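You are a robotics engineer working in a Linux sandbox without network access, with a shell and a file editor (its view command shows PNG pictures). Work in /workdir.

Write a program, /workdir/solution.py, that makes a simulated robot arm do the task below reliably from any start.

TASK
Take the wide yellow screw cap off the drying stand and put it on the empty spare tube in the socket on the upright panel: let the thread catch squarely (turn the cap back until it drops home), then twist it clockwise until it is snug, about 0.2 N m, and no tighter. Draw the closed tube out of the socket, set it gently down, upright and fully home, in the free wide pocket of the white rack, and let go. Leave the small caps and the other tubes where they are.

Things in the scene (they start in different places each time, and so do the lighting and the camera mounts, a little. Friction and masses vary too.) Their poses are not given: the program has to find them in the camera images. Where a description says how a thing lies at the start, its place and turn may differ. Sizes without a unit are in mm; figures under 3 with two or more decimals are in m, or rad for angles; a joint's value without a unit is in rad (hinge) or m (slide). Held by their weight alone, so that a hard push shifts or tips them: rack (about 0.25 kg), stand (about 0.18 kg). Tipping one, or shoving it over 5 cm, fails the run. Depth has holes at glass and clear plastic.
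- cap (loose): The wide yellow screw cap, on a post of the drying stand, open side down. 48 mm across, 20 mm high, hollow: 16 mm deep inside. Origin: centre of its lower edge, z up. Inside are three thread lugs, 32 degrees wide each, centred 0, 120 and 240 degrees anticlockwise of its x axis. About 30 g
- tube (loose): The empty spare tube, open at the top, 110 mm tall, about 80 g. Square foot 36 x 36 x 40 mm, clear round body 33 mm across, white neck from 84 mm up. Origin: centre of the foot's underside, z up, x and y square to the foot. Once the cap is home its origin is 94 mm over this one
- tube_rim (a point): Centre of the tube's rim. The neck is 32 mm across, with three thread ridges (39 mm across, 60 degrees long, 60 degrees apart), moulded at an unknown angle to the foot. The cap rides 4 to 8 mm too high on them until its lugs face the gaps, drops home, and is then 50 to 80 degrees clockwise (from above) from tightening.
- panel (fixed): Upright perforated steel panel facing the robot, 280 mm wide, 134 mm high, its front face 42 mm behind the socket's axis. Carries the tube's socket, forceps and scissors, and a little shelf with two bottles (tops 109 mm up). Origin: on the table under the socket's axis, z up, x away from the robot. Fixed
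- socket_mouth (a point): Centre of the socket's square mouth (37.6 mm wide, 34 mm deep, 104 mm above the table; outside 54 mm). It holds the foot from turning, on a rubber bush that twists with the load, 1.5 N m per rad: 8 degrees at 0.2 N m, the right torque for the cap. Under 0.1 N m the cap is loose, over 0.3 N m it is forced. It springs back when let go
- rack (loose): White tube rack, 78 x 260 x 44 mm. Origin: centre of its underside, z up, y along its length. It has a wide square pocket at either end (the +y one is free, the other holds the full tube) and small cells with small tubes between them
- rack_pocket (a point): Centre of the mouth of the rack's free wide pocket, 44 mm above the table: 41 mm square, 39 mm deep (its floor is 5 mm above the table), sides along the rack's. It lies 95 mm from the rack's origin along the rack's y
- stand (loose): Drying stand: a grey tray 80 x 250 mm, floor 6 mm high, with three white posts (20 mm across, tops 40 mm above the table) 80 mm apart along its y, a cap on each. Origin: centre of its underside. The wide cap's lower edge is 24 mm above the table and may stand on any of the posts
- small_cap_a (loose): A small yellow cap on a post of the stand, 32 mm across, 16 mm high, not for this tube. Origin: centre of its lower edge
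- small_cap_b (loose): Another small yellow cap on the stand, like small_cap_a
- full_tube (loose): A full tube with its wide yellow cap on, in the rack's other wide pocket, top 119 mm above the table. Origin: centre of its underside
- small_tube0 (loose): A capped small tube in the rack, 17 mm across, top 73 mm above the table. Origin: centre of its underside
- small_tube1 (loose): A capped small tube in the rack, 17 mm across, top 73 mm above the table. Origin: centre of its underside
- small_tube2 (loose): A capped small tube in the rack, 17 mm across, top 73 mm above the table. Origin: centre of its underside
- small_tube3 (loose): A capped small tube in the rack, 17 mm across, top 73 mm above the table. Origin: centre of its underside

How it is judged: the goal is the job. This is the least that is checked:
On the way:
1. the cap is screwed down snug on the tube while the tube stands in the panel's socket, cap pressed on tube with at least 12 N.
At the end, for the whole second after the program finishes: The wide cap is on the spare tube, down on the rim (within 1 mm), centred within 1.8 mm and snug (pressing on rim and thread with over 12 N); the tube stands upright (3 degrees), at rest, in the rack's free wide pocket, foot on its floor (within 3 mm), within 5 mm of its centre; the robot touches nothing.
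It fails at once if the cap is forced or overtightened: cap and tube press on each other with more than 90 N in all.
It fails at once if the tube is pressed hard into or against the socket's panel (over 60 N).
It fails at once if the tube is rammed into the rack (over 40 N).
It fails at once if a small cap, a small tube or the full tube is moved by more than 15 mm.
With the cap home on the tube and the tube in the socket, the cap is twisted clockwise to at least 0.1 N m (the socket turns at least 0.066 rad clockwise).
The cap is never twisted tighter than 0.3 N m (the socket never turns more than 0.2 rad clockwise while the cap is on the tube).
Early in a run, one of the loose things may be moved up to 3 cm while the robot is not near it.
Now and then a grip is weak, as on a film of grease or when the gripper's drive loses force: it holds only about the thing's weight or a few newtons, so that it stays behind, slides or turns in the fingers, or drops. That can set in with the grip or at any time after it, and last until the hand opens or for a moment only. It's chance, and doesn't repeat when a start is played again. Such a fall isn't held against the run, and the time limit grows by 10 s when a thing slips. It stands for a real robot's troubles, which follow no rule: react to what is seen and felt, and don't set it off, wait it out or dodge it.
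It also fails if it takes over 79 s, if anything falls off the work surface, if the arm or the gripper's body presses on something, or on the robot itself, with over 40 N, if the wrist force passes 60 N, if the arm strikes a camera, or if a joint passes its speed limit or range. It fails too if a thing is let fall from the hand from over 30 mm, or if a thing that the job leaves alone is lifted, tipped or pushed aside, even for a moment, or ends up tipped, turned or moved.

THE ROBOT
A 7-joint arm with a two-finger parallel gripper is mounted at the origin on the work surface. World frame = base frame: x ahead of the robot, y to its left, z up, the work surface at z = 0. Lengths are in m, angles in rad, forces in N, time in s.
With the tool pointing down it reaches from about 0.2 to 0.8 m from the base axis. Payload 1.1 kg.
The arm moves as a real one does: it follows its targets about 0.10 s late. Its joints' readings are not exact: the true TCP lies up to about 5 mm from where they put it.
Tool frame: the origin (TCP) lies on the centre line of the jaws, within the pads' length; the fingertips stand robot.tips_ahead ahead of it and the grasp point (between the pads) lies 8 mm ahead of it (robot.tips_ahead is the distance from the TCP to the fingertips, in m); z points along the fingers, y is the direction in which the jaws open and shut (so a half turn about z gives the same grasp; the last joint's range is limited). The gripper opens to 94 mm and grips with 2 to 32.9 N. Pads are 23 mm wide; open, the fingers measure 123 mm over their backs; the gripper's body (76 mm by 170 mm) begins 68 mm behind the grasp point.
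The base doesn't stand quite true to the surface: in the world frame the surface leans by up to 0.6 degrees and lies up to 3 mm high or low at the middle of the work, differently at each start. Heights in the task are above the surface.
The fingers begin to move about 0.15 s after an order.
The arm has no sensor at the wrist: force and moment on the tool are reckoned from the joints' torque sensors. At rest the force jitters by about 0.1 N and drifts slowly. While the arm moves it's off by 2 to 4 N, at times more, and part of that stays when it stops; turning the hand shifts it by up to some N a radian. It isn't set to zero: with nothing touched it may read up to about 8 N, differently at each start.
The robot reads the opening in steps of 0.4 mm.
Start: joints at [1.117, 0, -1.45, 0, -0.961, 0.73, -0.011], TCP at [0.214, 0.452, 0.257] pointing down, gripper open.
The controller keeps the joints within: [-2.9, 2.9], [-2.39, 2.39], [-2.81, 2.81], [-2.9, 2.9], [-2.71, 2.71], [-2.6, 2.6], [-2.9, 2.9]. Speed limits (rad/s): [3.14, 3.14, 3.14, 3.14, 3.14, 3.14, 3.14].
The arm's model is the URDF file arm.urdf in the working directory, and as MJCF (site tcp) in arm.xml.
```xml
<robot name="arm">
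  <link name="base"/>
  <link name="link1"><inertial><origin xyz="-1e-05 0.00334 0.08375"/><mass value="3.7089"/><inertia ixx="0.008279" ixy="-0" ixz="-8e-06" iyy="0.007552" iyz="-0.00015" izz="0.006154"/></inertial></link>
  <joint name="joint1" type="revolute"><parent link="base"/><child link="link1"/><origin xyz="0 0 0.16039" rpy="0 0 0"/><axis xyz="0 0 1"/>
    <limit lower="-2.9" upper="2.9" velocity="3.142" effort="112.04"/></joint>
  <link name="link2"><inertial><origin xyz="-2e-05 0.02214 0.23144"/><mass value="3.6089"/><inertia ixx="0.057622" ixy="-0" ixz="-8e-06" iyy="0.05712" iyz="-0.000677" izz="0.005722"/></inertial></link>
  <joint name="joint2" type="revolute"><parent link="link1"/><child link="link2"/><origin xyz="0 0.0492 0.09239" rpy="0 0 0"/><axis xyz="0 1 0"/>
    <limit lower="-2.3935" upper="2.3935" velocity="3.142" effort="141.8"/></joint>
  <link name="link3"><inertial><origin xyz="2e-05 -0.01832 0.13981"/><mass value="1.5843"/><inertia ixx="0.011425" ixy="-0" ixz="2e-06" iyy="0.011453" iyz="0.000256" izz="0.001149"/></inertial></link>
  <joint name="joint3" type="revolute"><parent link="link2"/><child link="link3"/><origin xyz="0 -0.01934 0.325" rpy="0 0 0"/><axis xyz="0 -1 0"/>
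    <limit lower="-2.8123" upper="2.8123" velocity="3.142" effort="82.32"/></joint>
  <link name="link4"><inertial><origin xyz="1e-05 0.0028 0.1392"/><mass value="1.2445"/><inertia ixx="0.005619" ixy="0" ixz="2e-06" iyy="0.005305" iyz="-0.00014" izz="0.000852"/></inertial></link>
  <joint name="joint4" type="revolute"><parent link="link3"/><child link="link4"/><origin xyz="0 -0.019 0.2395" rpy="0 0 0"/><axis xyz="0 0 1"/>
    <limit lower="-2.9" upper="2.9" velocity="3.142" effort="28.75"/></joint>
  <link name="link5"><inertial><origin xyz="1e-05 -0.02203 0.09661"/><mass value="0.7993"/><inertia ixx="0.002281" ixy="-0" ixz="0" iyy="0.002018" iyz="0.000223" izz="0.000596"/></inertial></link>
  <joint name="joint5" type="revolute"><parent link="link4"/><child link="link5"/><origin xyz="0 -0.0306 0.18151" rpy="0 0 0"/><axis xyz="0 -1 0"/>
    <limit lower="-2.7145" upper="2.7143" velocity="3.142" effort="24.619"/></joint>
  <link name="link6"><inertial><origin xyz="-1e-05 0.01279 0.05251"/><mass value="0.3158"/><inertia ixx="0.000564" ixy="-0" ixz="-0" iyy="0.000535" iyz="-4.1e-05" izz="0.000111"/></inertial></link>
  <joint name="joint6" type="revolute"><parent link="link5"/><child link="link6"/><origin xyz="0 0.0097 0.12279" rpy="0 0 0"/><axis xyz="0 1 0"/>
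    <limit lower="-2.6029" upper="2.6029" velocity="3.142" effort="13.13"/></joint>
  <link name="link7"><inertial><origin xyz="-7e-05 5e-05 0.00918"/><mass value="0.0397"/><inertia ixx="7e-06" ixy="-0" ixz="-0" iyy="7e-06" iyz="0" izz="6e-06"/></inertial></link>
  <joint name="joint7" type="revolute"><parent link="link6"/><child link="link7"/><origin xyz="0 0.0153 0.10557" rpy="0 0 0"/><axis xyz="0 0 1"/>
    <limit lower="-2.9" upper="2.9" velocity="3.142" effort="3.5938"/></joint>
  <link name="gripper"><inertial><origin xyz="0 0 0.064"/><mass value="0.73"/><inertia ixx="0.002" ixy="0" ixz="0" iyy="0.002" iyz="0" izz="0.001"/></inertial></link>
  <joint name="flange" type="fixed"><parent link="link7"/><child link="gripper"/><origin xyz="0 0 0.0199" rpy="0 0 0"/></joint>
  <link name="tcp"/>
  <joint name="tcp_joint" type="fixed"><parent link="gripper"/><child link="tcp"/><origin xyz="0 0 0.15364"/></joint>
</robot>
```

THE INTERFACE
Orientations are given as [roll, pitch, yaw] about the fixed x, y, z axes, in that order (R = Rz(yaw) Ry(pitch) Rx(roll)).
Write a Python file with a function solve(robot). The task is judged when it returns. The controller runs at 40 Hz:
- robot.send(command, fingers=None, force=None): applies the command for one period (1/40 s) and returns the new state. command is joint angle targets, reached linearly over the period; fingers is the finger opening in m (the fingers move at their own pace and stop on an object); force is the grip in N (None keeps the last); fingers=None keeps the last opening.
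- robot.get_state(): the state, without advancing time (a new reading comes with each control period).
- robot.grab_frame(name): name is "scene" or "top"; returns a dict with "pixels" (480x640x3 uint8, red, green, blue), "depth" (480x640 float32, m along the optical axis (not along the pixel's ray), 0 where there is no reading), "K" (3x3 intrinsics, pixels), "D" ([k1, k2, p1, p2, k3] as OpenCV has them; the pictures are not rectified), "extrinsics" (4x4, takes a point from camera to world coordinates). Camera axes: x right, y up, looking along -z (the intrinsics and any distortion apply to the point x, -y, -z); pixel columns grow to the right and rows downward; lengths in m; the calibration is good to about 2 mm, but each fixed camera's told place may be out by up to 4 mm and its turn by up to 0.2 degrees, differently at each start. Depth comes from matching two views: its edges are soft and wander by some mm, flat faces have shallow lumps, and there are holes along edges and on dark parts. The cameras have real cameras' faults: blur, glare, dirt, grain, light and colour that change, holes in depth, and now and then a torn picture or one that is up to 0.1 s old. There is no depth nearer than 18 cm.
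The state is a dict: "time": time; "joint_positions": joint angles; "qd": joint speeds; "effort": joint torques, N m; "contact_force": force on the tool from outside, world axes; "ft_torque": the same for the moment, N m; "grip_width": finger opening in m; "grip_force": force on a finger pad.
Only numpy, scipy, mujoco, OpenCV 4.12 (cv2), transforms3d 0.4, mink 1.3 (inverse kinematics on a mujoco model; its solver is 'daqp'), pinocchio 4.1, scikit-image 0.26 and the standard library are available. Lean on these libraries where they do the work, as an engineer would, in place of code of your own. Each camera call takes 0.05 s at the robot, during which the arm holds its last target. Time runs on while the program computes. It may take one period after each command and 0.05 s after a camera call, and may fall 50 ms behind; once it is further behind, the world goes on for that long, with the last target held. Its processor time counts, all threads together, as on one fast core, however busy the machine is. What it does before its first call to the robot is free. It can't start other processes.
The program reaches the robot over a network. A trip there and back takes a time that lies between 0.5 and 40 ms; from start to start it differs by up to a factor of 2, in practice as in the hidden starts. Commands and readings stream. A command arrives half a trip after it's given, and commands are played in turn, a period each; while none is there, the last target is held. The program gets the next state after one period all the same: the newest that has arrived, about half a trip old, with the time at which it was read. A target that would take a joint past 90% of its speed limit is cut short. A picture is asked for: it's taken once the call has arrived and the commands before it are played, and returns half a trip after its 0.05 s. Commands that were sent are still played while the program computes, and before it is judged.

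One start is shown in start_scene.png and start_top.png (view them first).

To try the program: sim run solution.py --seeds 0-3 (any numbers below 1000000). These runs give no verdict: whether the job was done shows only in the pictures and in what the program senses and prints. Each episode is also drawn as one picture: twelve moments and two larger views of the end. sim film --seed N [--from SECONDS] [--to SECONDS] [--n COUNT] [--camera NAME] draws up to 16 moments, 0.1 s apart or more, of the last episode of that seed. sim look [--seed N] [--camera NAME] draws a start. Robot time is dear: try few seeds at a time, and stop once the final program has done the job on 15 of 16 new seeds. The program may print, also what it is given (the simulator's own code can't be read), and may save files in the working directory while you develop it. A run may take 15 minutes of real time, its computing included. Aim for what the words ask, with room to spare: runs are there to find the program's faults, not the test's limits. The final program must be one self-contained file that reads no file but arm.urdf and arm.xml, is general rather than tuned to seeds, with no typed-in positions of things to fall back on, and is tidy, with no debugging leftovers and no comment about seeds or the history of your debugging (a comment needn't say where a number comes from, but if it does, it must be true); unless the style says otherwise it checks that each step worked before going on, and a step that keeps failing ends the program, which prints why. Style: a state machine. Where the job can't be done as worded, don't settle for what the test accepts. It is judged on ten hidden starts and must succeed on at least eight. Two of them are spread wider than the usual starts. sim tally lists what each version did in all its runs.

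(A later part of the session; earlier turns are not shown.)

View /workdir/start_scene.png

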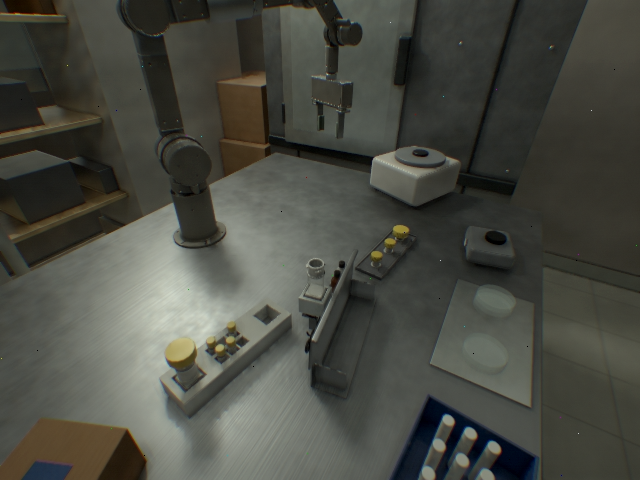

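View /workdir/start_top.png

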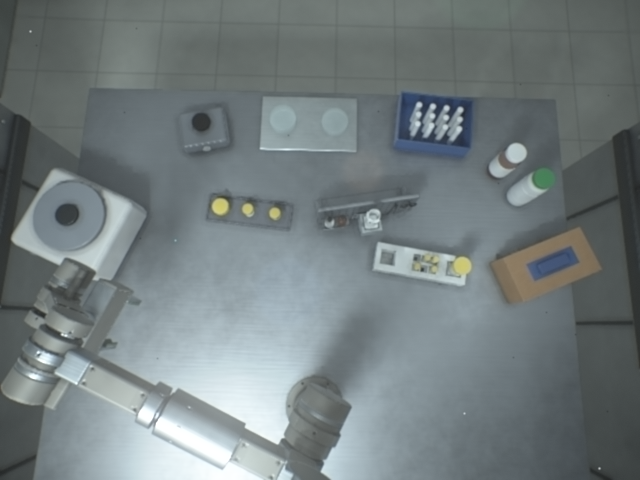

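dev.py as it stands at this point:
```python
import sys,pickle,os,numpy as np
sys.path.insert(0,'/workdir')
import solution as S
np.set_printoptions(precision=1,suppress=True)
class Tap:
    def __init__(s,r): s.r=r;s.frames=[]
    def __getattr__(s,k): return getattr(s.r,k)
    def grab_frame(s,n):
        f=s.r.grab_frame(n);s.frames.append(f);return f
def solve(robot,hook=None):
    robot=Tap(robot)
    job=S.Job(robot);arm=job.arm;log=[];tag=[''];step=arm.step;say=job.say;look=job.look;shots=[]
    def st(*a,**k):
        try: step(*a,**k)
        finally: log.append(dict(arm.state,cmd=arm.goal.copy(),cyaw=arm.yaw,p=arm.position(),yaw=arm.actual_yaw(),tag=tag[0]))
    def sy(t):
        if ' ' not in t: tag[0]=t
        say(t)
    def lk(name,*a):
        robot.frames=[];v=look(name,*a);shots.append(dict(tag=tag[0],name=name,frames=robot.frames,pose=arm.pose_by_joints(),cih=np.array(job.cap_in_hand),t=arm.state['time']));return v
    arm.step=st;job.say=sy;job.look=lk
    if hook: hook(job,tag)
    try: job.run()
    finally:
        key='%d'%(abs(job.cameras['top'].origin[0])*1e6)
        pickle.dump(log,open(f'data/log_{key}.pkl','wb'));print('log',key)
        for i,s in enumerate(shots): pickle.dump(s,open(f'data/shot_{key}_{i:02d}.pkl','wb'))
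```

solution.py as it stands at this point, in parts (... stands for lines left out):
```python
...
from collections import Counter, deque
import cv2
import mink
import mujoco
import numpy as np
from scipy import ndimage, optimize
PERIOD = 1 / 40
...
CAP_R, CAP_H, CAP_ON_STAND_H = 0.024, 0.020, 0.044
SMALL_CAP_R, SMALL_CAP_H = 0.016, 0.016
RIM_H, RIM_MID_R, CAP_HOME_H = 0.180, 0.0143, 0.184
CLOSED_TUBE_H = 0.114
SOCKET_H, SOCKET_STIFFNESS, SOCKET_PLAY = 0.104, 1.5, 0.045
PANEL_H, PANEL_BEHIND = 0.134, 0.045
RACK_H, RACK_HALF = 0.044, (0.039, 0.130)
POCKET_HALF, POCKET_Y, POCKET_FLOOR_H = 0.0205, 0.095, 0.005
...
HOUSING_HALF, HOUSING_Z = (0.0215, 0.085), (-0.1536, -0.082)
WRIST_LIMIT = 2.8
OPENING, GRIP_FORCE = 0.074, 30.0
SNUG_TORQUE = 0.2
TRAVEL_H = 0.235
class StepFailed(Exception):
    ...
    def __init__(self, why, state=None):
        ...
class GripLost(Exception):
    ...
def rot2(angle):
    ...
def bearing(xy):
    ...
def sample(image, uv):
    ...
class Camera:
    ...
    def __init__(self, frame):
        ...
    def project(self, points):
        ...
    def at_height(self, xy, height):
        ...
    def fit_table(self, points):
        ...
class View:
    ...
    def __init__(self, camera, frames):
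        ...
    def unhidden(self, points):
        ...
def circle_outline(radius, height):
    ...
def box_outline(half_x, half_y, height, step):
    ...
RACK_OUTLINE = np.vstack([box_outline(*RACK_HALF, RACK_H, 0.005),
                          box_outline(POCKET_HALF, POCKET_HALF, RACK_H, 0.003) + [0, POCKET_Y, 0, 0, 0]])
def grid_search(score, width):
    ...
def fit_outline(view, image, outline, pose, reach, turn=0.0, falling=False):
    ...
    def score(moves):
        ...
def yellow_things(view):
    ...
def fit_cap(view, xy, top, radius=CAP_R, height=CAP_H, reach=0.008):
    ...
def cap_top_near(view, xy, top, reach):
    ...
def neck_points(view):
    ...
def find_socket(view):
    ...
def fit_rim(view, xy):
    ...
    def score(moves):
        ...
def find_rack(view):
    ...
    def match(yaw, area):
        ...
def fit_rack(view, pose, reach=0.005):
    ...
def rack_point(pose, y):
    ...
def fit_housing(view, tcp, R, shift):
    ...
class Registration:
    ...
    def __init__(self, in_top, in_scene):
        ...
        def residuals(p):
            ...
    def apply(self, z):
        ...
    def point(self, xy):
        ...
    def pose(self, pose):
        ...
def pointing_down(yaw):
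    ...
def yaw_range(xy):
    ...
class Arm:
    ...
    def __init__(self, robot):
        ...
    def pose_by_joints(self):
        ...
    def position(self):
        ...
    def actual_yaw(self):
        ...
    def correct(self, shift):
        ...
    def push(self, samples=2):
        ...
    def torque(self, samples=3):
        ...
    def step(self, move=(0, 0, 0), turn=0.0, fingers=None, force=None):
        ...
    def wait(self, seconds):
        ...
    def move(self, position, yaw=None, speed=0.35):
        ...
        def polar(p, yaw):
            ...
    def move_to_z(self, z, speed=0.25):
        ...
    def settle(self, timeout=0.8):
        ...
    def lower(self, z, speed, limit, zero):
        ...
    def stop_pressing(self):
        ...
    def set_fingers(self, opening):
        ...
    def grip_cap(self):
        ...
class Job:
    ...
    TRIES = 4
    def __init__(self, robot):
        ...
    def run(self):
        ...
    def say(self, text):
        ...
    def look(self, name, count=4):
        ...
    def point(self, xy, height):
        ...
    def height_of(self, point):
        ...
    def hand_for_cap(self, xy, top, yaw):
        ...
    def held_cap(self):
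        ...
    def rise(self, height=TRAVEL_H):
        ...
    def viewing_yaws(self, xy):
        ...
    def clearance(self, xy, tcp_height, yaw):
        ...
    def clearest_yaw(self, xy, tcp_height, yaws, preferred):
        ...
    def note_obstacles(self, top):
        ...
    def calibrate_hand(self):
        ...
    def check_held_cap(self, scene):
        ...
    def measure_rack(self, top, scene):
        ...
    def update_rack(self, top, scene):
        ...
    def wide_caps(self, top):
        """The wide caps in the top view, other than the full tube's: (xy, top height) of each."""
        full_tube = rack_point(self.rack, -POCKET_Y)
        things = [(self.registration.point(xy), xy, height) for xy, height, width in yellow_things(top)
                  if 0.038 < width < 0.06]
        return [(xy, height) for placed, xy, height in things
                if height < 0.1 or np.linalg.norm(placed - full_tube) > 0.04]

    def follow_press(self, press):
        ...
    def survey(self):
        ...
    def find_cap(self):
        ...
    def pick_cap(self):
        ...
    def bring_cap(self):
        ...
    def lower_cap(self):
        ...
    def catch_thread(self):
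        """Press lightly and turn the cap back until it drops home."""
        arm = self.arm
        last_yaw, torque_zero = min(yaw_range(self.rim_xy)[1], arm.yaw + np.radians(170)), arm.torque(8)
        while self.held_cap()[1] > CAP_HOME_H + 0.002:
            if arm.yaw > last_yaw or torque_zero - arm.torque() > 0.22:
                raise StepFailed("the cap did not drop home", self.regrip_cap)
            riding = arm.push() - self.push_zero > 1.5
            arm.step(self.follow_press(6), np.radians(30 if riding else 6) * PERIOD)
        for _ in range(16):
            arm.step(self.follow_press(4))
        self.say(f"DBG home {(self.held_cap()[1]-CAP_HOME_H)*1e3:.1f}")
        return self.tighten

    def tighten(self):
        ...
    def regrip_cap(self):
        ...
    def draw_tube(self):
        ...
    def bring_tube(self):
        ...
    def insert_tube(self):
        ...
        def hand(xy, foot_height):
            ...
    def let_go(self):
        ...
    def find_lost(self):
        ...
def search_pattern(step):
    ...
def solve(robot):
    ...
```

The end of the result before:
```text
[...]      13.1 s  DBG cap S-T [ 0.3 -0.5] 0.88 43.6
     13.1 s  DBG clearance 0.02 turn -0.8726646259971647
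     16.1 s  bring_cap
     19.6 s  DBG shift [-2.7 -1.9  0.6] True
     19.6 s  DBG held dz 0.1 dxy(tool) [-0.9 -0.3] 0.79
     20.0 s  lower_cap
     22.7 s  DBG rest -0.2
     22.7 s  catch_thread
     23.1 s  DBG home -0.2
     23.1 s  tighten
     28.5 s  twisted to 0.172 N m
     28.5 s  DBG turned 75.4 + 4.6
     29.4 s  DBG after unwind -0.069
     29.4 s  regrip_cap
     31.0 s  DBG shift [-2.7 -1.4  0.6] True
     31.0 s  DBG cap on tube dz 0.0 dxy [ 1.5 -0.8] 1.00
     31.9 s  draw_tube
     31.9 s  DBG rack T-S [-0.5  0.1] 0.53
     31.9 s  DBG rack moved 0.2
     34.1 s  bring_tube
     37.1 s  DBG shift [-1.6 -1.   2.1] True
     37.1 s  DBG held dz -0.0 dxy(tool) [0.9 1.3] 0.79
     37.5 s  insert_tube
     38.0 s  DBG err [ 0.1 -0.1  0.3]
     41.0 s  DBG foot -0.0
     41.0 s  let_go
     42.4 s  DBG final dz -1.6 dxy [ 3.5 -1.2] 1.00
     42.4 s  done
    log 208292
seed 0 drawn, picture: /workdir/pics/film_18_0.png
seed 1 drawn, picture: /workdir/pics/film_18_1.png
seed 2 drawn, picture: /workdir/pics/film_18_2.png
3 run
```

```bash
cd /workdir; python plot.py data/log_216093.pkl 13 34; mv p.png a.png; python plot.py data/log_211331.pkl 14 45;  mv p.png b.png; python plot.py data/log_208292.pkl 3 32
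```

View /workdir/a.png

View /workdir/b.png

View /workdir/p.png

View /workdir/pics/film_18_1.png

View /workdir/pics/film_18_2.png

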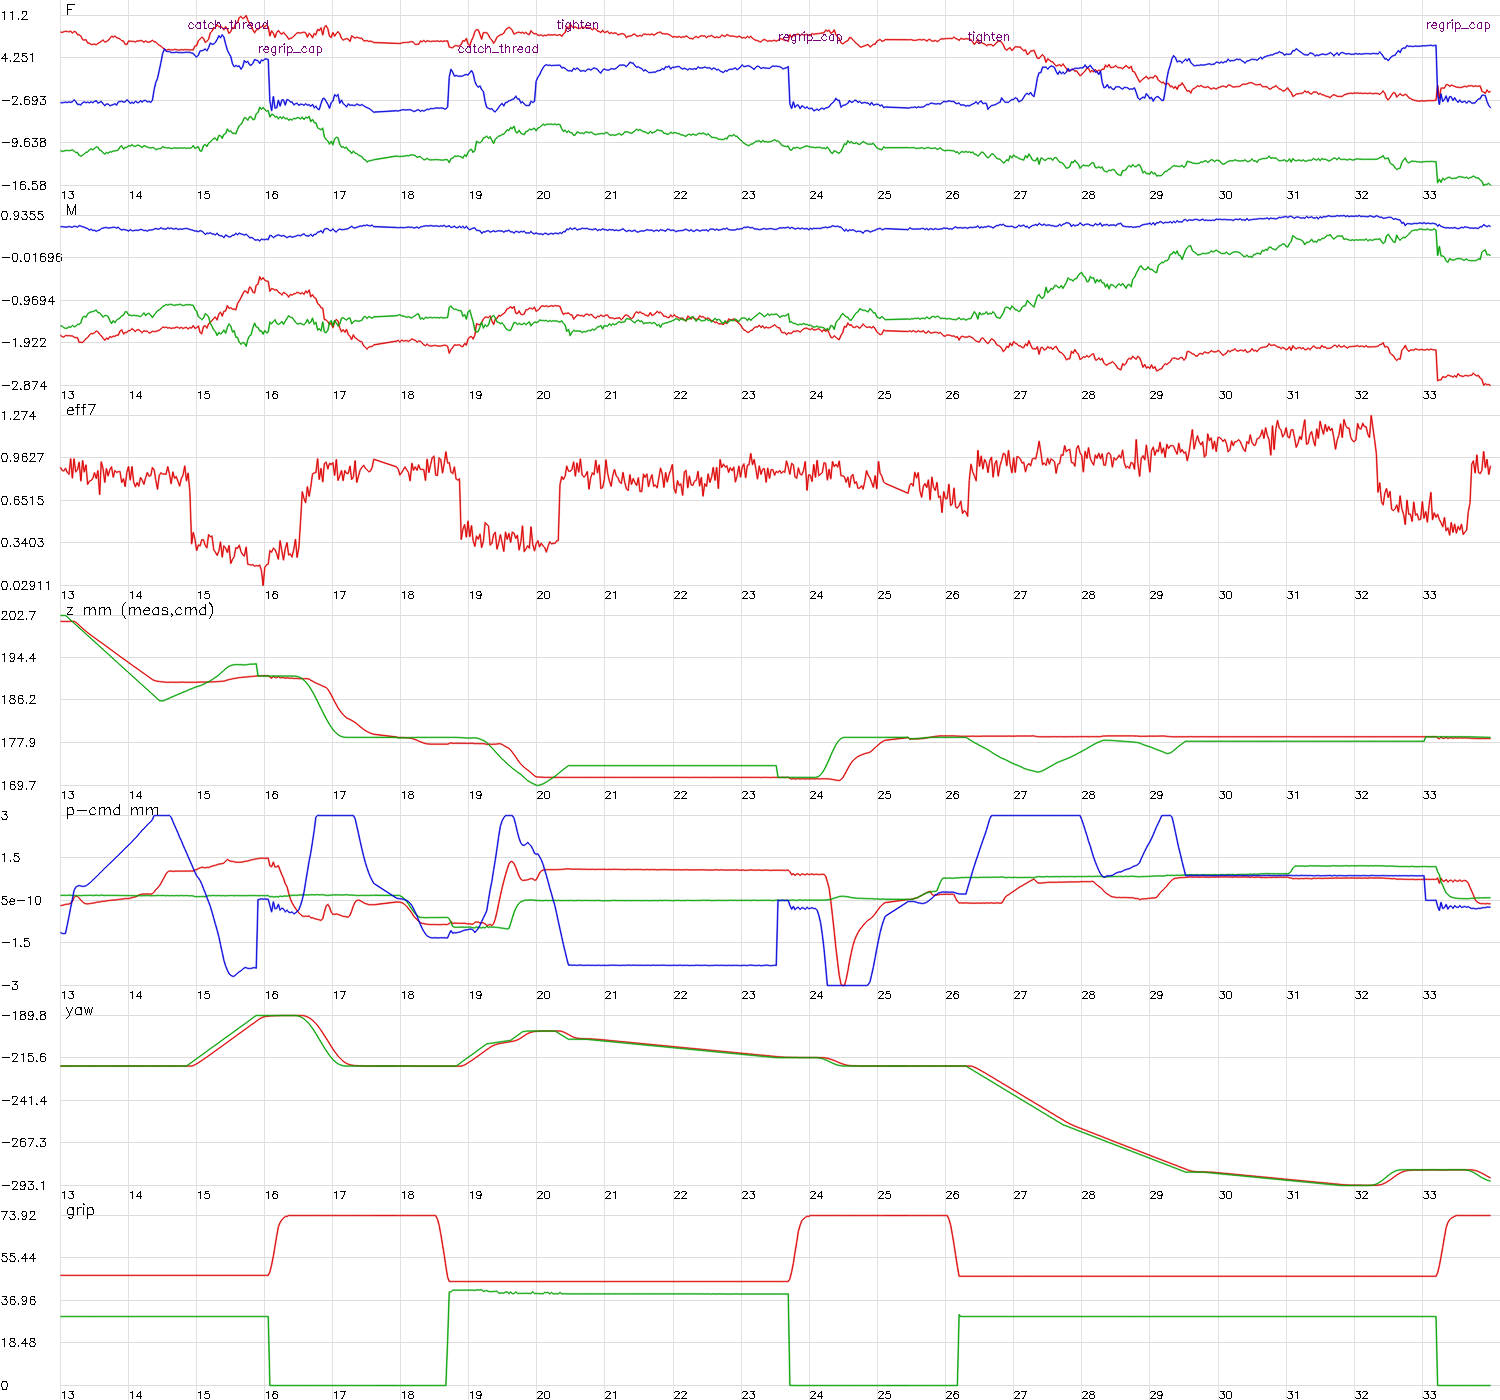

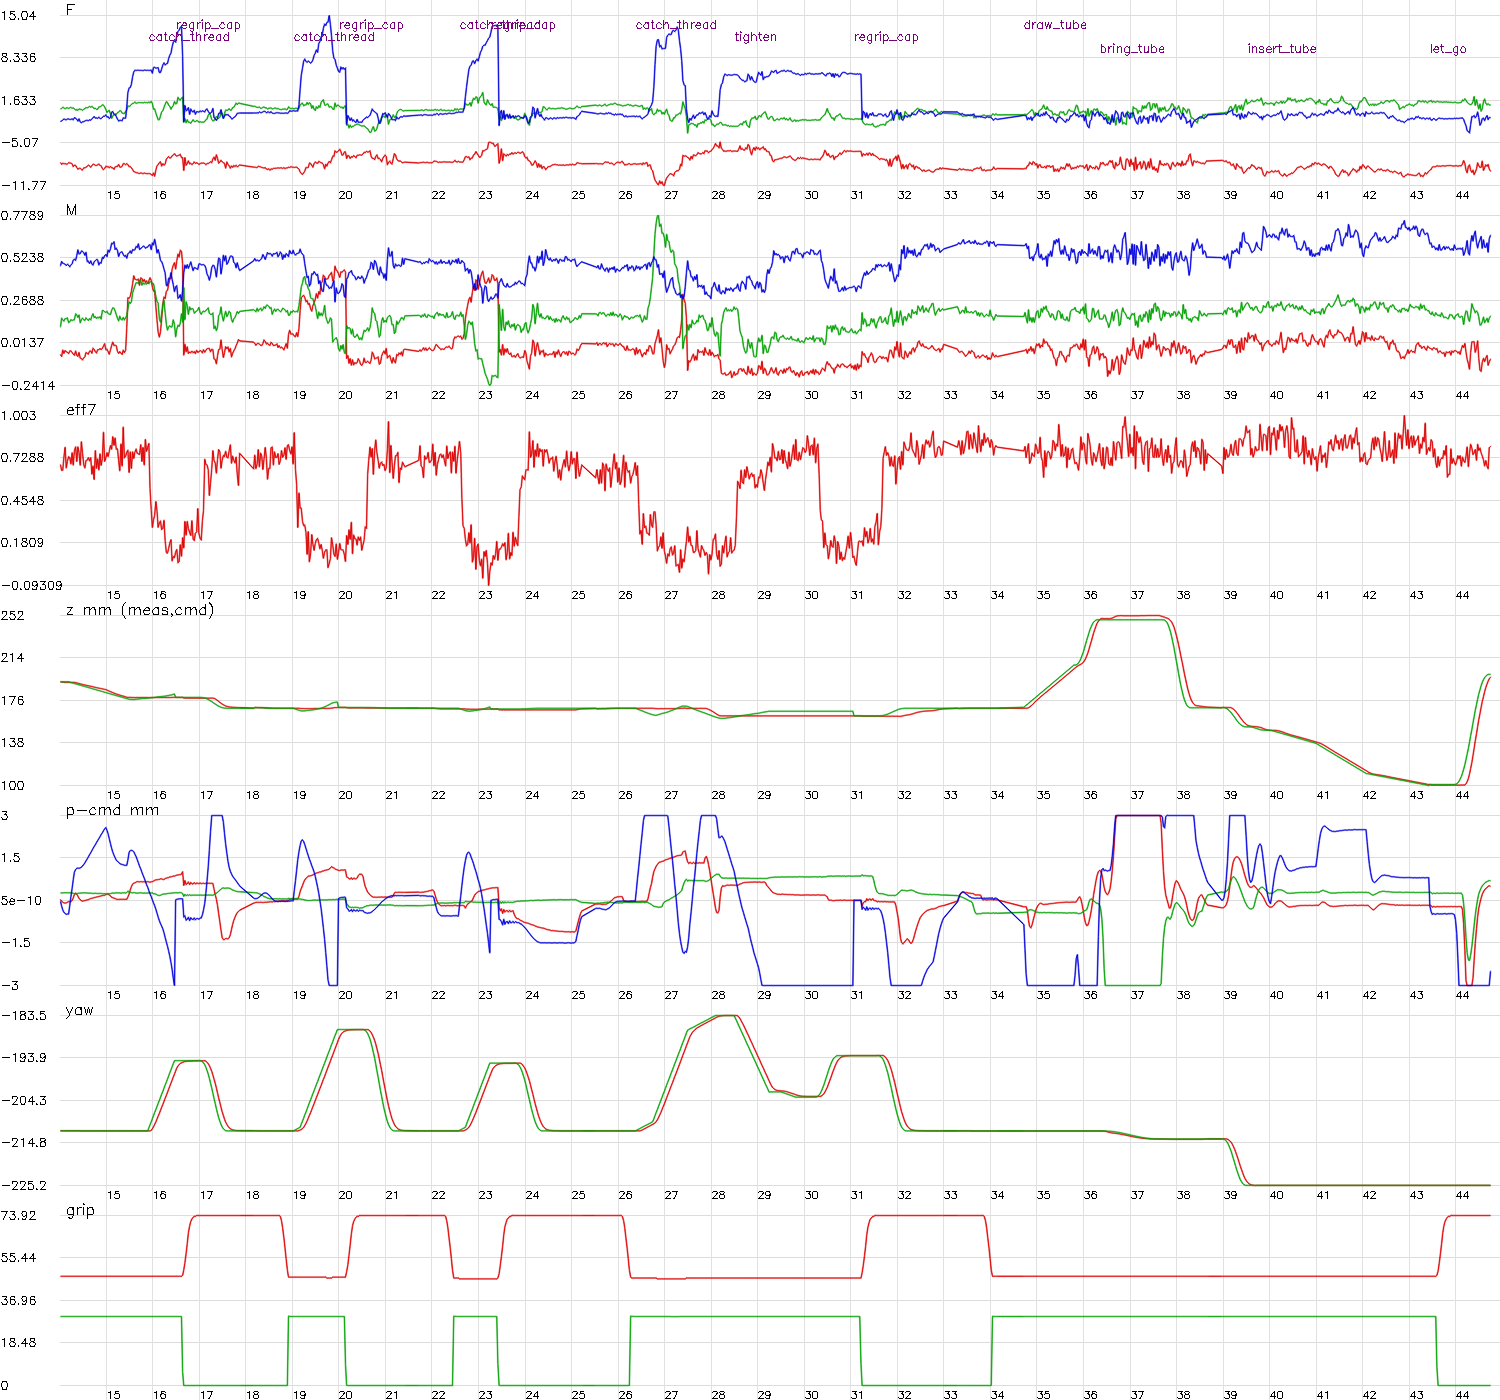

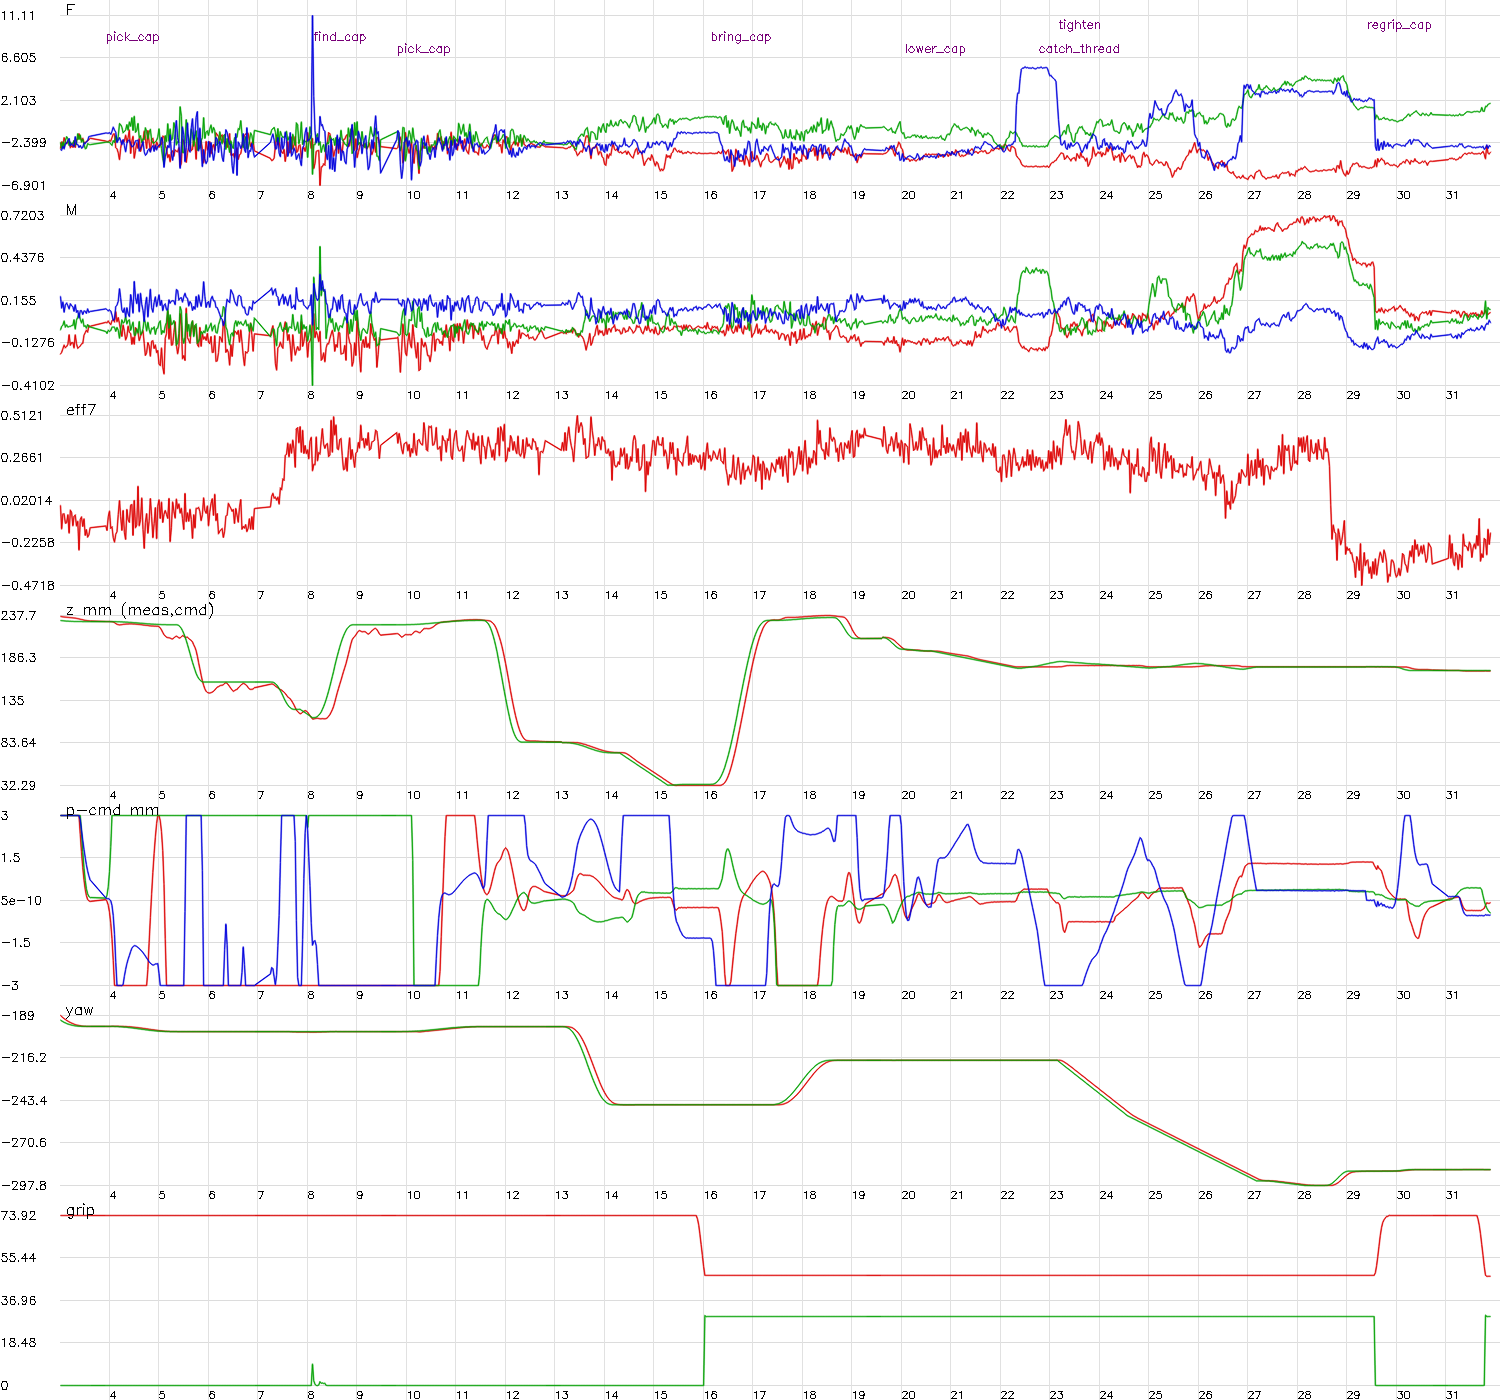

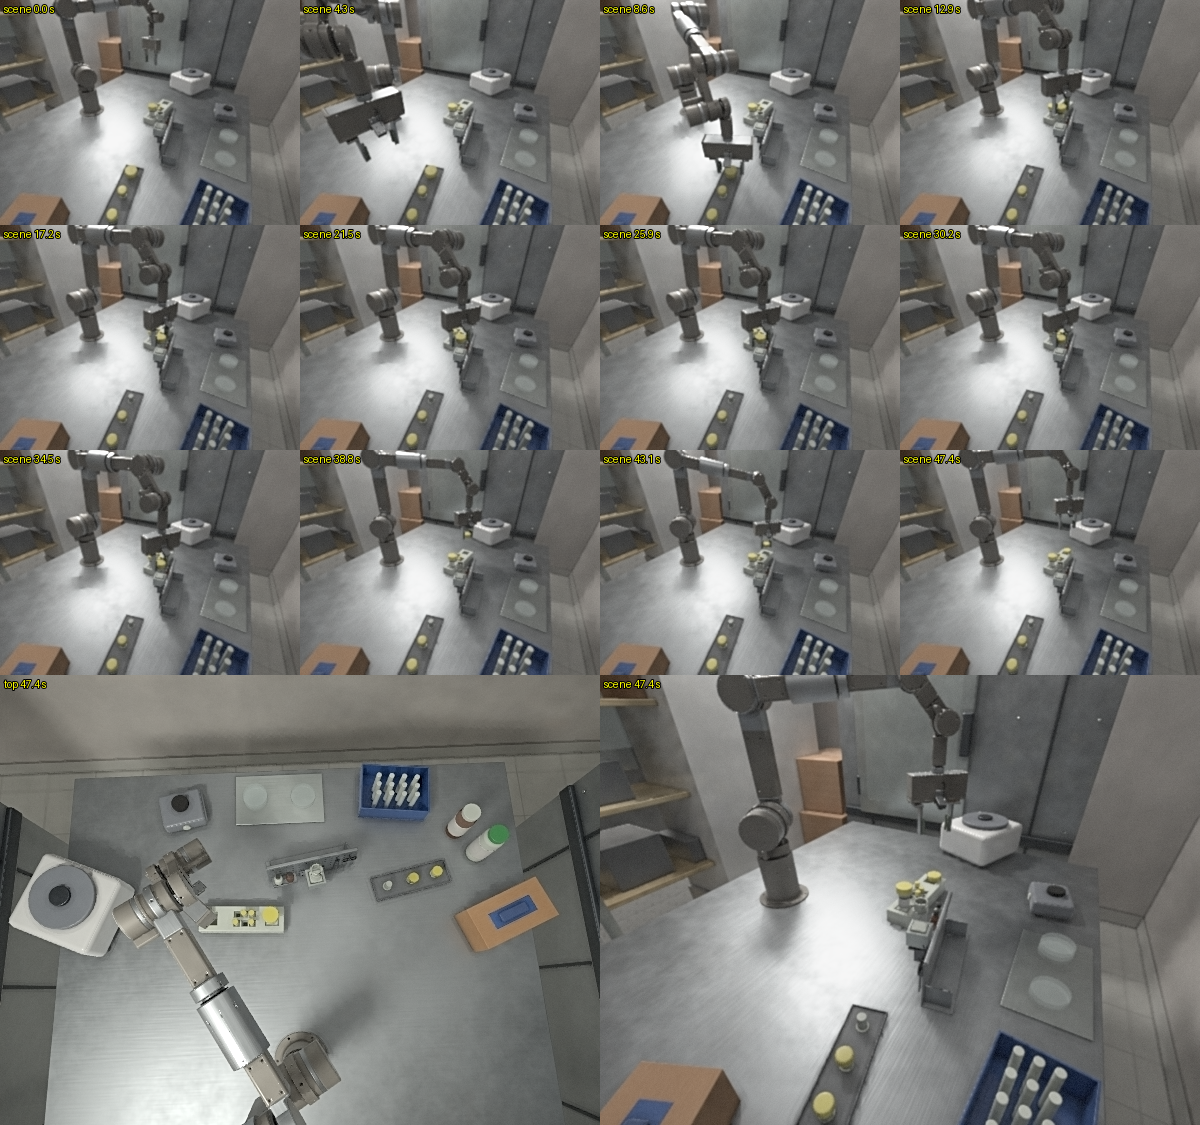

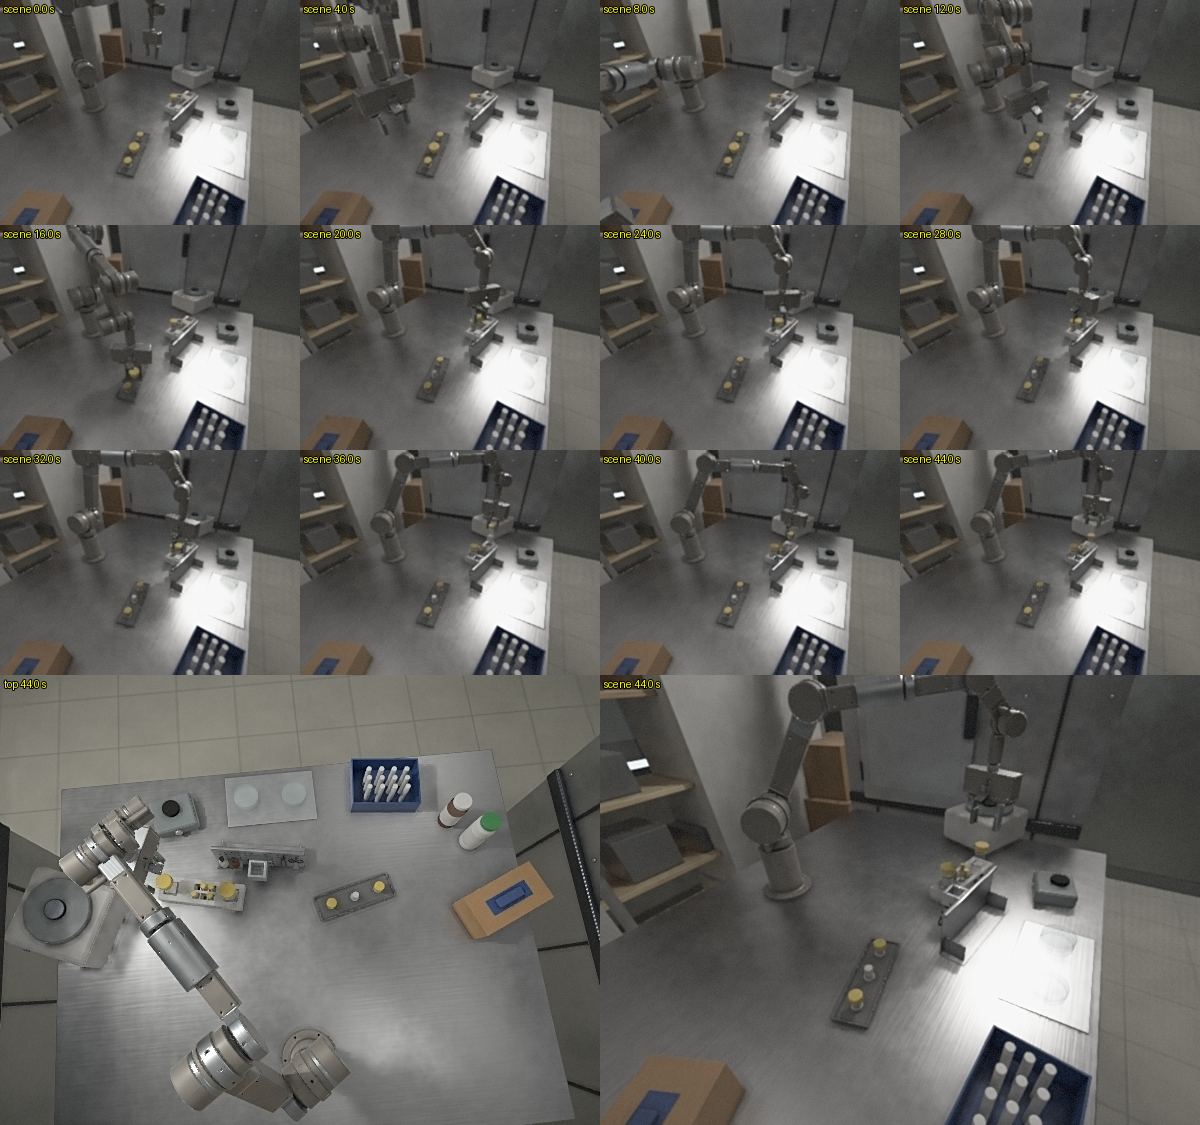

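```bash
cd /workdir; cat > t6.py <<'E'
import pickle
from solution import *
np.set_printoptions(precision=2,suppress=True,linewidth=200)
for s in range(12):
    fr=pickle.load(open(f'data/s{s}.pkl','rb'));out=[]
    for n in ('scene','top'):
        v=View(Camera(fr[n][0]),fr[n]);g=np.log(v.rgb[...,1]+10)
        d=np.where(v.valid,1/np.maximum(v.depth,.1),np.nan).astype(np.float32)
        res=[]
        for ax in (1,0):
            gd=abs(np.gradient(d,axis=ax));gd=np.nan_to_num(gd);gd=np.clip(gd-.008,0,.05);gi=np.minimum(abs(np.gradient(cv2.GaussianBlur(g,(0,0),1),axis=ax)),.1)
            sc=np.array([(np.roll(gd,k,ax)*gi)[10:-10,10:-10].sum() for k in (-1,0,1)])
            res.append(.5*(sc[0]-sc[2])/(sc[0]-2*sc[1]+sc[2]))
        out.append(np.array(res))
    print(s,out)
import glob
for f in sorted(glob.glob('data/shot_*')):
    s=pickle.load(open(f,'rb'))
    if s['tag']=='survey' and s['name']=='scene': cam=Camera(s['frames'][0]);View(cam,s['frames'])
    if s['tag'] in('bring_cap','bring_tube'):
        v=View(cam,s['frames']);p,R=s['pose'];sh,_=fit_housing(v,p,R,np.zeros(3));P=p+sh+R@s['cih'];h=P[2]-cam.at_height(P[:2],0)[2]
        u=cam.origin[:2]-P[:2];u/=np.linalg.norm(u);B=np.array([u,[-u[1],u[0]]])
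        xy,_=fit_cap(v,P[:2],h);sil=circle_outline(CAP_R,h);sil[sil[:,3:]@u>0,2]-=CAP_H
        a=fit_outline(v,v.chroma,sil,np.r_[P[:2],0],.008,falling=True)[0][:2]
        print(f,s['tag'],'top',B@(xy-P[:2])*1e3,'sil',B@(a-P[:2])*1e3,'dz %.1f'%((cap_top_near(v,P[:2],h,.02)[1]-h)*1e3))
E
python t6.py
```

```bash
cd /workdir; python - <<'E'
s=open('solution.py').read()
s=s.replace(" or torque_zero - arm.torque() > 0.22","")
s=s.replace("""                  if 0.038 < width < 0.06]""","""                  if 0.038 < width < 0.06 and height < 0.05]""")
open('solution.py','w').write(s)
E
cat > e2.py <<'E'
import sys;sys.path.insert(0,'/workdir')
import dev,pickle,numpy as np
from solution import *
def hook(job,tag):
    arm=job.arm;robot=job.robot.r
    def tighten():
        cam=job.cameras['scene'];u,v=cam.project(job.point(job.rim_xy,.104)).astype(int);rec=[]
        def snap(t):
            arm.wait(.3);fr=[robot.grab_frame('scene') for _ in range(3)];arm.step()
            rec.append(dict(tag=t,yaw=arm.actual_yaw(),mz=arm.torque(6),rgb=[f['pixels'][v-50:v+50,u-50:u+50].copy() for f in fr],depth=[f['depth'][v-50:v+50,u-50:u+50].copy() for f in fr]))
        snap('ref');y0=arm.yaw
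        for k in range(4): arm.move(arm.goal,arm.yaw-np.radians(10));snap('free')
        z=[]
        for k in range(22):
            arm.move(arm.goal,arm.yaw-np.radians(3));snap('t');z.append(rec[-1]['mz'])
            if len(z)>5 and z[-1]-min(z[-6:])>.2:break
        a=arm.torque(8);arm.set_fingers(OPENING);b=arm.torque(8);print('release',a-b);snap('rel')
        arm.grip_cap();snap('grip')
        for k in range(4): arm.move(arm.goal,arm.yaw-np.radians(2.5));snap('t2')
        a=arm.torque(8);arm.set_fingers(OPENING);b=arm.torque(8);print('release',a-b);snap('rel')
        print([(r['tag'],round(np.degrees(y0-r['yaw']),1).item(),round(r['mz'],3).item()) for r in rec])
        cam.rays=None
        pickle.dump((cam,(u,v),job.rim_xy,job.panel_yaw,rec),open('data/tw_%d.pkl'%(abs(job.cameras['top'].origin[0])*1e6),'wb'))
    job.tighten=tighten
def solve(robot): dev.solve(robot,hook)
E
sim run e2.py --seeds 1,2,4 | grep -v "DBG [rcs]"
```

```text
0 [array([-0.2 ,  0.05], dtype=float32), array([3.05, 6.62], dtype=float32)]
1 [array([-0.09,  0.3 ], dtype=float32), array([3.26, 7.94], dtype=float32)]
2 [array([-0.17,  0.03], dtype=float32), array([-0.06,  0.41], dtype=float32)]
3 [array([-0.04,  0.4 ], dtype=float32), array([-0.62,  0.58], dtype=float32)]
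4 [array([-0.09,  0.18], dtype=float32), array([1.72, 1.32], dtype=float32)]
5 [array([-0.27, -0.  ], dtype=float32), array([ -0.9 , -87.96], dtype=float32)]
6 [array([-0.01,  0.  ], dtype=float32), array([  1.13, -22.88], dtype=float32)]
7 [array([0.3 , 0.05], dtype=float32), array([-5.84,  2.55], dtype=float32)]
8 [array([-0.14,  0.37], dtype=float32), array([1.21, 0.31], dtype=float32)]
9 [array([-0.16,  0.2 ], dtype=float32), array([ 1.24, -1.48], dtype=float32)]
10 [array([-0.15,  0.24], dtype=float32), array([ 2.68, -9.43], dtype=float32)]
11 [array([-0.18,  0.16], dtype=float32), array([5.97, 0.1 ], dtype=float32)]
data/shot_208292_06.pkl bring_cap top [1.02 0.51] sil [0. 0.] dz 0.1
data/shot_208292_10.pkl bring_tube top [-0.1   1.46] sil [0.43 2.26] dz 0.0
data/shot_211331_04.pkl bring_cap top [ 0.83 -1.72] sil [ 0.03 -2.73] dz -0.4
data/shot_211331_11.pkl bring_tube top [ 1.26 -2.01] sil [ 0.07 -2.6 ] dz -1.3
data/shot_216093_04.pkl bring_cap top [ 2.28 -2.14] sil [ 1.39 -3.04] dz -1.1
data/shot_216093_10.pkl bring_tube top [ 0.84 -0.87] sil [-0.45 -0.37] dz -1.2
```

```text
seed 1: ran (40.13 s, 0.25 s of it while the program computed)
  peaks (forces smoothed over 0.04 s; joint_speed as a share of its limit): {'wrist_N': 13.47, 'joint_speed': 0.38}
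  printed:
      0.0 s  survey
      0.0 s  find_cap
      4.0 s  pick_cap
      9.3 s  bring_cap
     12.7 s  DBG held dz -0.3 dxy(tool) [-0.  -1.8] 0.77
     13.2 s  lower_cap
     15.6 s  catch_thread
     19.3 s  DBG home -0.2
     19.3 s  tighten
    release 0.022017957667580523
    release 0.10616629515786191
    [('ref', -0.0, 0.247), ('free', 9.8, 0.212), ('free', 19.8, 0.189), ('free', 29.8, 0.21), ('free', 39.8, 0.24), ('t', 42.8, 0.259), ('t', 45.8, 0.293), ('t', 48.8, 0.376), ('t', 51.8, 0.392), ('t', 54.8, 0.449), ('t', 57.8, 0.427), ('t', 60.8, 0.273), ('t', 63.8, 0.508), ('rel', 64.0, 0.489), ('grip', 64.0, 0.494), ('t2', 66.5, 0.533), ('t2', 69.0, 0.552), ('t2', 71.5, 0.57), ('t2', 74.0, 0.573), ('rel', 74.1, 0.473)]
     38.8 s  done
    log 211331
seed 2: ran (51.68 s, 0.2 s of it while the program computed)
  peaks (forces smoothed over 0.04 s; joint_speed as a share of its limit): {'wrist_N': 7.88, 'joint_speed': 0.56}
  printed:
      0.0 s  survey
      0.0 s  find_cap
      3.7 s  pick_cap
      9.5 s  bring_cap
     13.0 s  DBG held dz -1.1 dxy(tool) [-1.8 -0.6] 0.77
     13.4 s  lower_cap
     16.0 s  catch_thread
     16.4 s  DBG home 0.5
     16.4 s  tighten
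    release -0.031412466310028364
    release -0.0003301475318256697
    [('ref', -0.0, 0.144), ('free', 10.0, 0.087), ('free', 20.0, 0.099), ('free', 30.0, 0.25), ('free', 40.0, 0.447), ('t', 43.0, 0.444), ('t', 46.0, 0.526), ('t', 49.0, 0.595), ('t', 52.0, 0.599), ('t', 55.1, -0.018), ('t', 58.0, -0.158), ('t', 61.0, -0.041), ('t', 64.0, -0.047), ('t', 67.0, -0.117), ('t', 70.0, -0.091), ('t', 73.0, -0.019), ('t', 76.1, -0.065), ('t', 79.1, -0.115), ('t', 82.1, -0.147), ('t', 85.0, -0.013), ('t', 88.0, -0.067), ('t', 91.0, -0.088), ('t', 94.0, -0.049), ('t', 97.0, -0.151), ('t', 100.0, -0.125), ('t', 103.0, -0.185), ('t', 106.0, -0.225), ('rel', 106.1, -0.168), ('grip', 106.1, -0.19), ('t2', 108.5, -0.136), ('t2', 111.0, -0.132), ('t2', 113.5, -0.11), ('t2', 116.0, -0.126), ('rel', 116.0, -0.125)]
     50.4 s  done
    log 208292
seed 4: ran (52.68 s, 0.21 s of it while the program computed)
  peaks (forces smoothed over 0.04 s; joint_speed as a share of its limit): {'wrist_N': 9.83, 'joint_speed': 0.66}
  printed:
      0.0 s  survey
      0.0 s  find_cap
      4.3 s  pick_cap
     13.5 s  bring_cap
     17.3 s  DBG held dz -0.2 dxy(tool) [ 0.3 -1.8] 0.81
     17.7 s  lower_cap
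     20.0 s  catch_thread
     21.8 s  DBG home -0.5
     21.8 s  tighten
    release 0.4253707029920565
    release 0.13271742277890486
    [('ref', -0.0, 0.397), ('free', 10.0, 0.345), ('free', 20.0, 0.375), ('free', 30.0, 0.396), ('free', 40.0, 0.412), ('t', 43.0, 0.438), ('t', 46.0, 0.357), ('t', 49.0, 0.42), ('t', 52.0, 0.455), ('t', 55.0, 0.374), ('t', 58.0, 0.364), ('t', 61.0, 0.404), ('t', 64.0, 0.406), ('t', 67.0, 0.385), ('t', 70.0, 0.46), ('t', 73.0, 0.505), ('t', 76.0, 0.529), ('t', 79.0, 0.575), ('t', 82.0, 0.576), ('t', 85.0, 0.656), ('t', 88.0, 0.704), ('t', 91.0, 0.758), ('rel', 91.3, 0.332), ('grip', 91.3, 0.331), ('t2', 93.6, 0.36), ('t2', 96.0, 0.367), ('t2', 98.5, 0.441), ('t2', 101.0, 0.503), ('rel', 101.0, 0.386)]
     51.3 s  done
    log 208964
seed 1 drawn, picture: /workdir/pics/film_21_1.png
seed 2 drawn, picture: /workdir/pics/film_21_2.png
seed 4 drawn, picture: /workdir/pics/film_21_4.png
3 run
```

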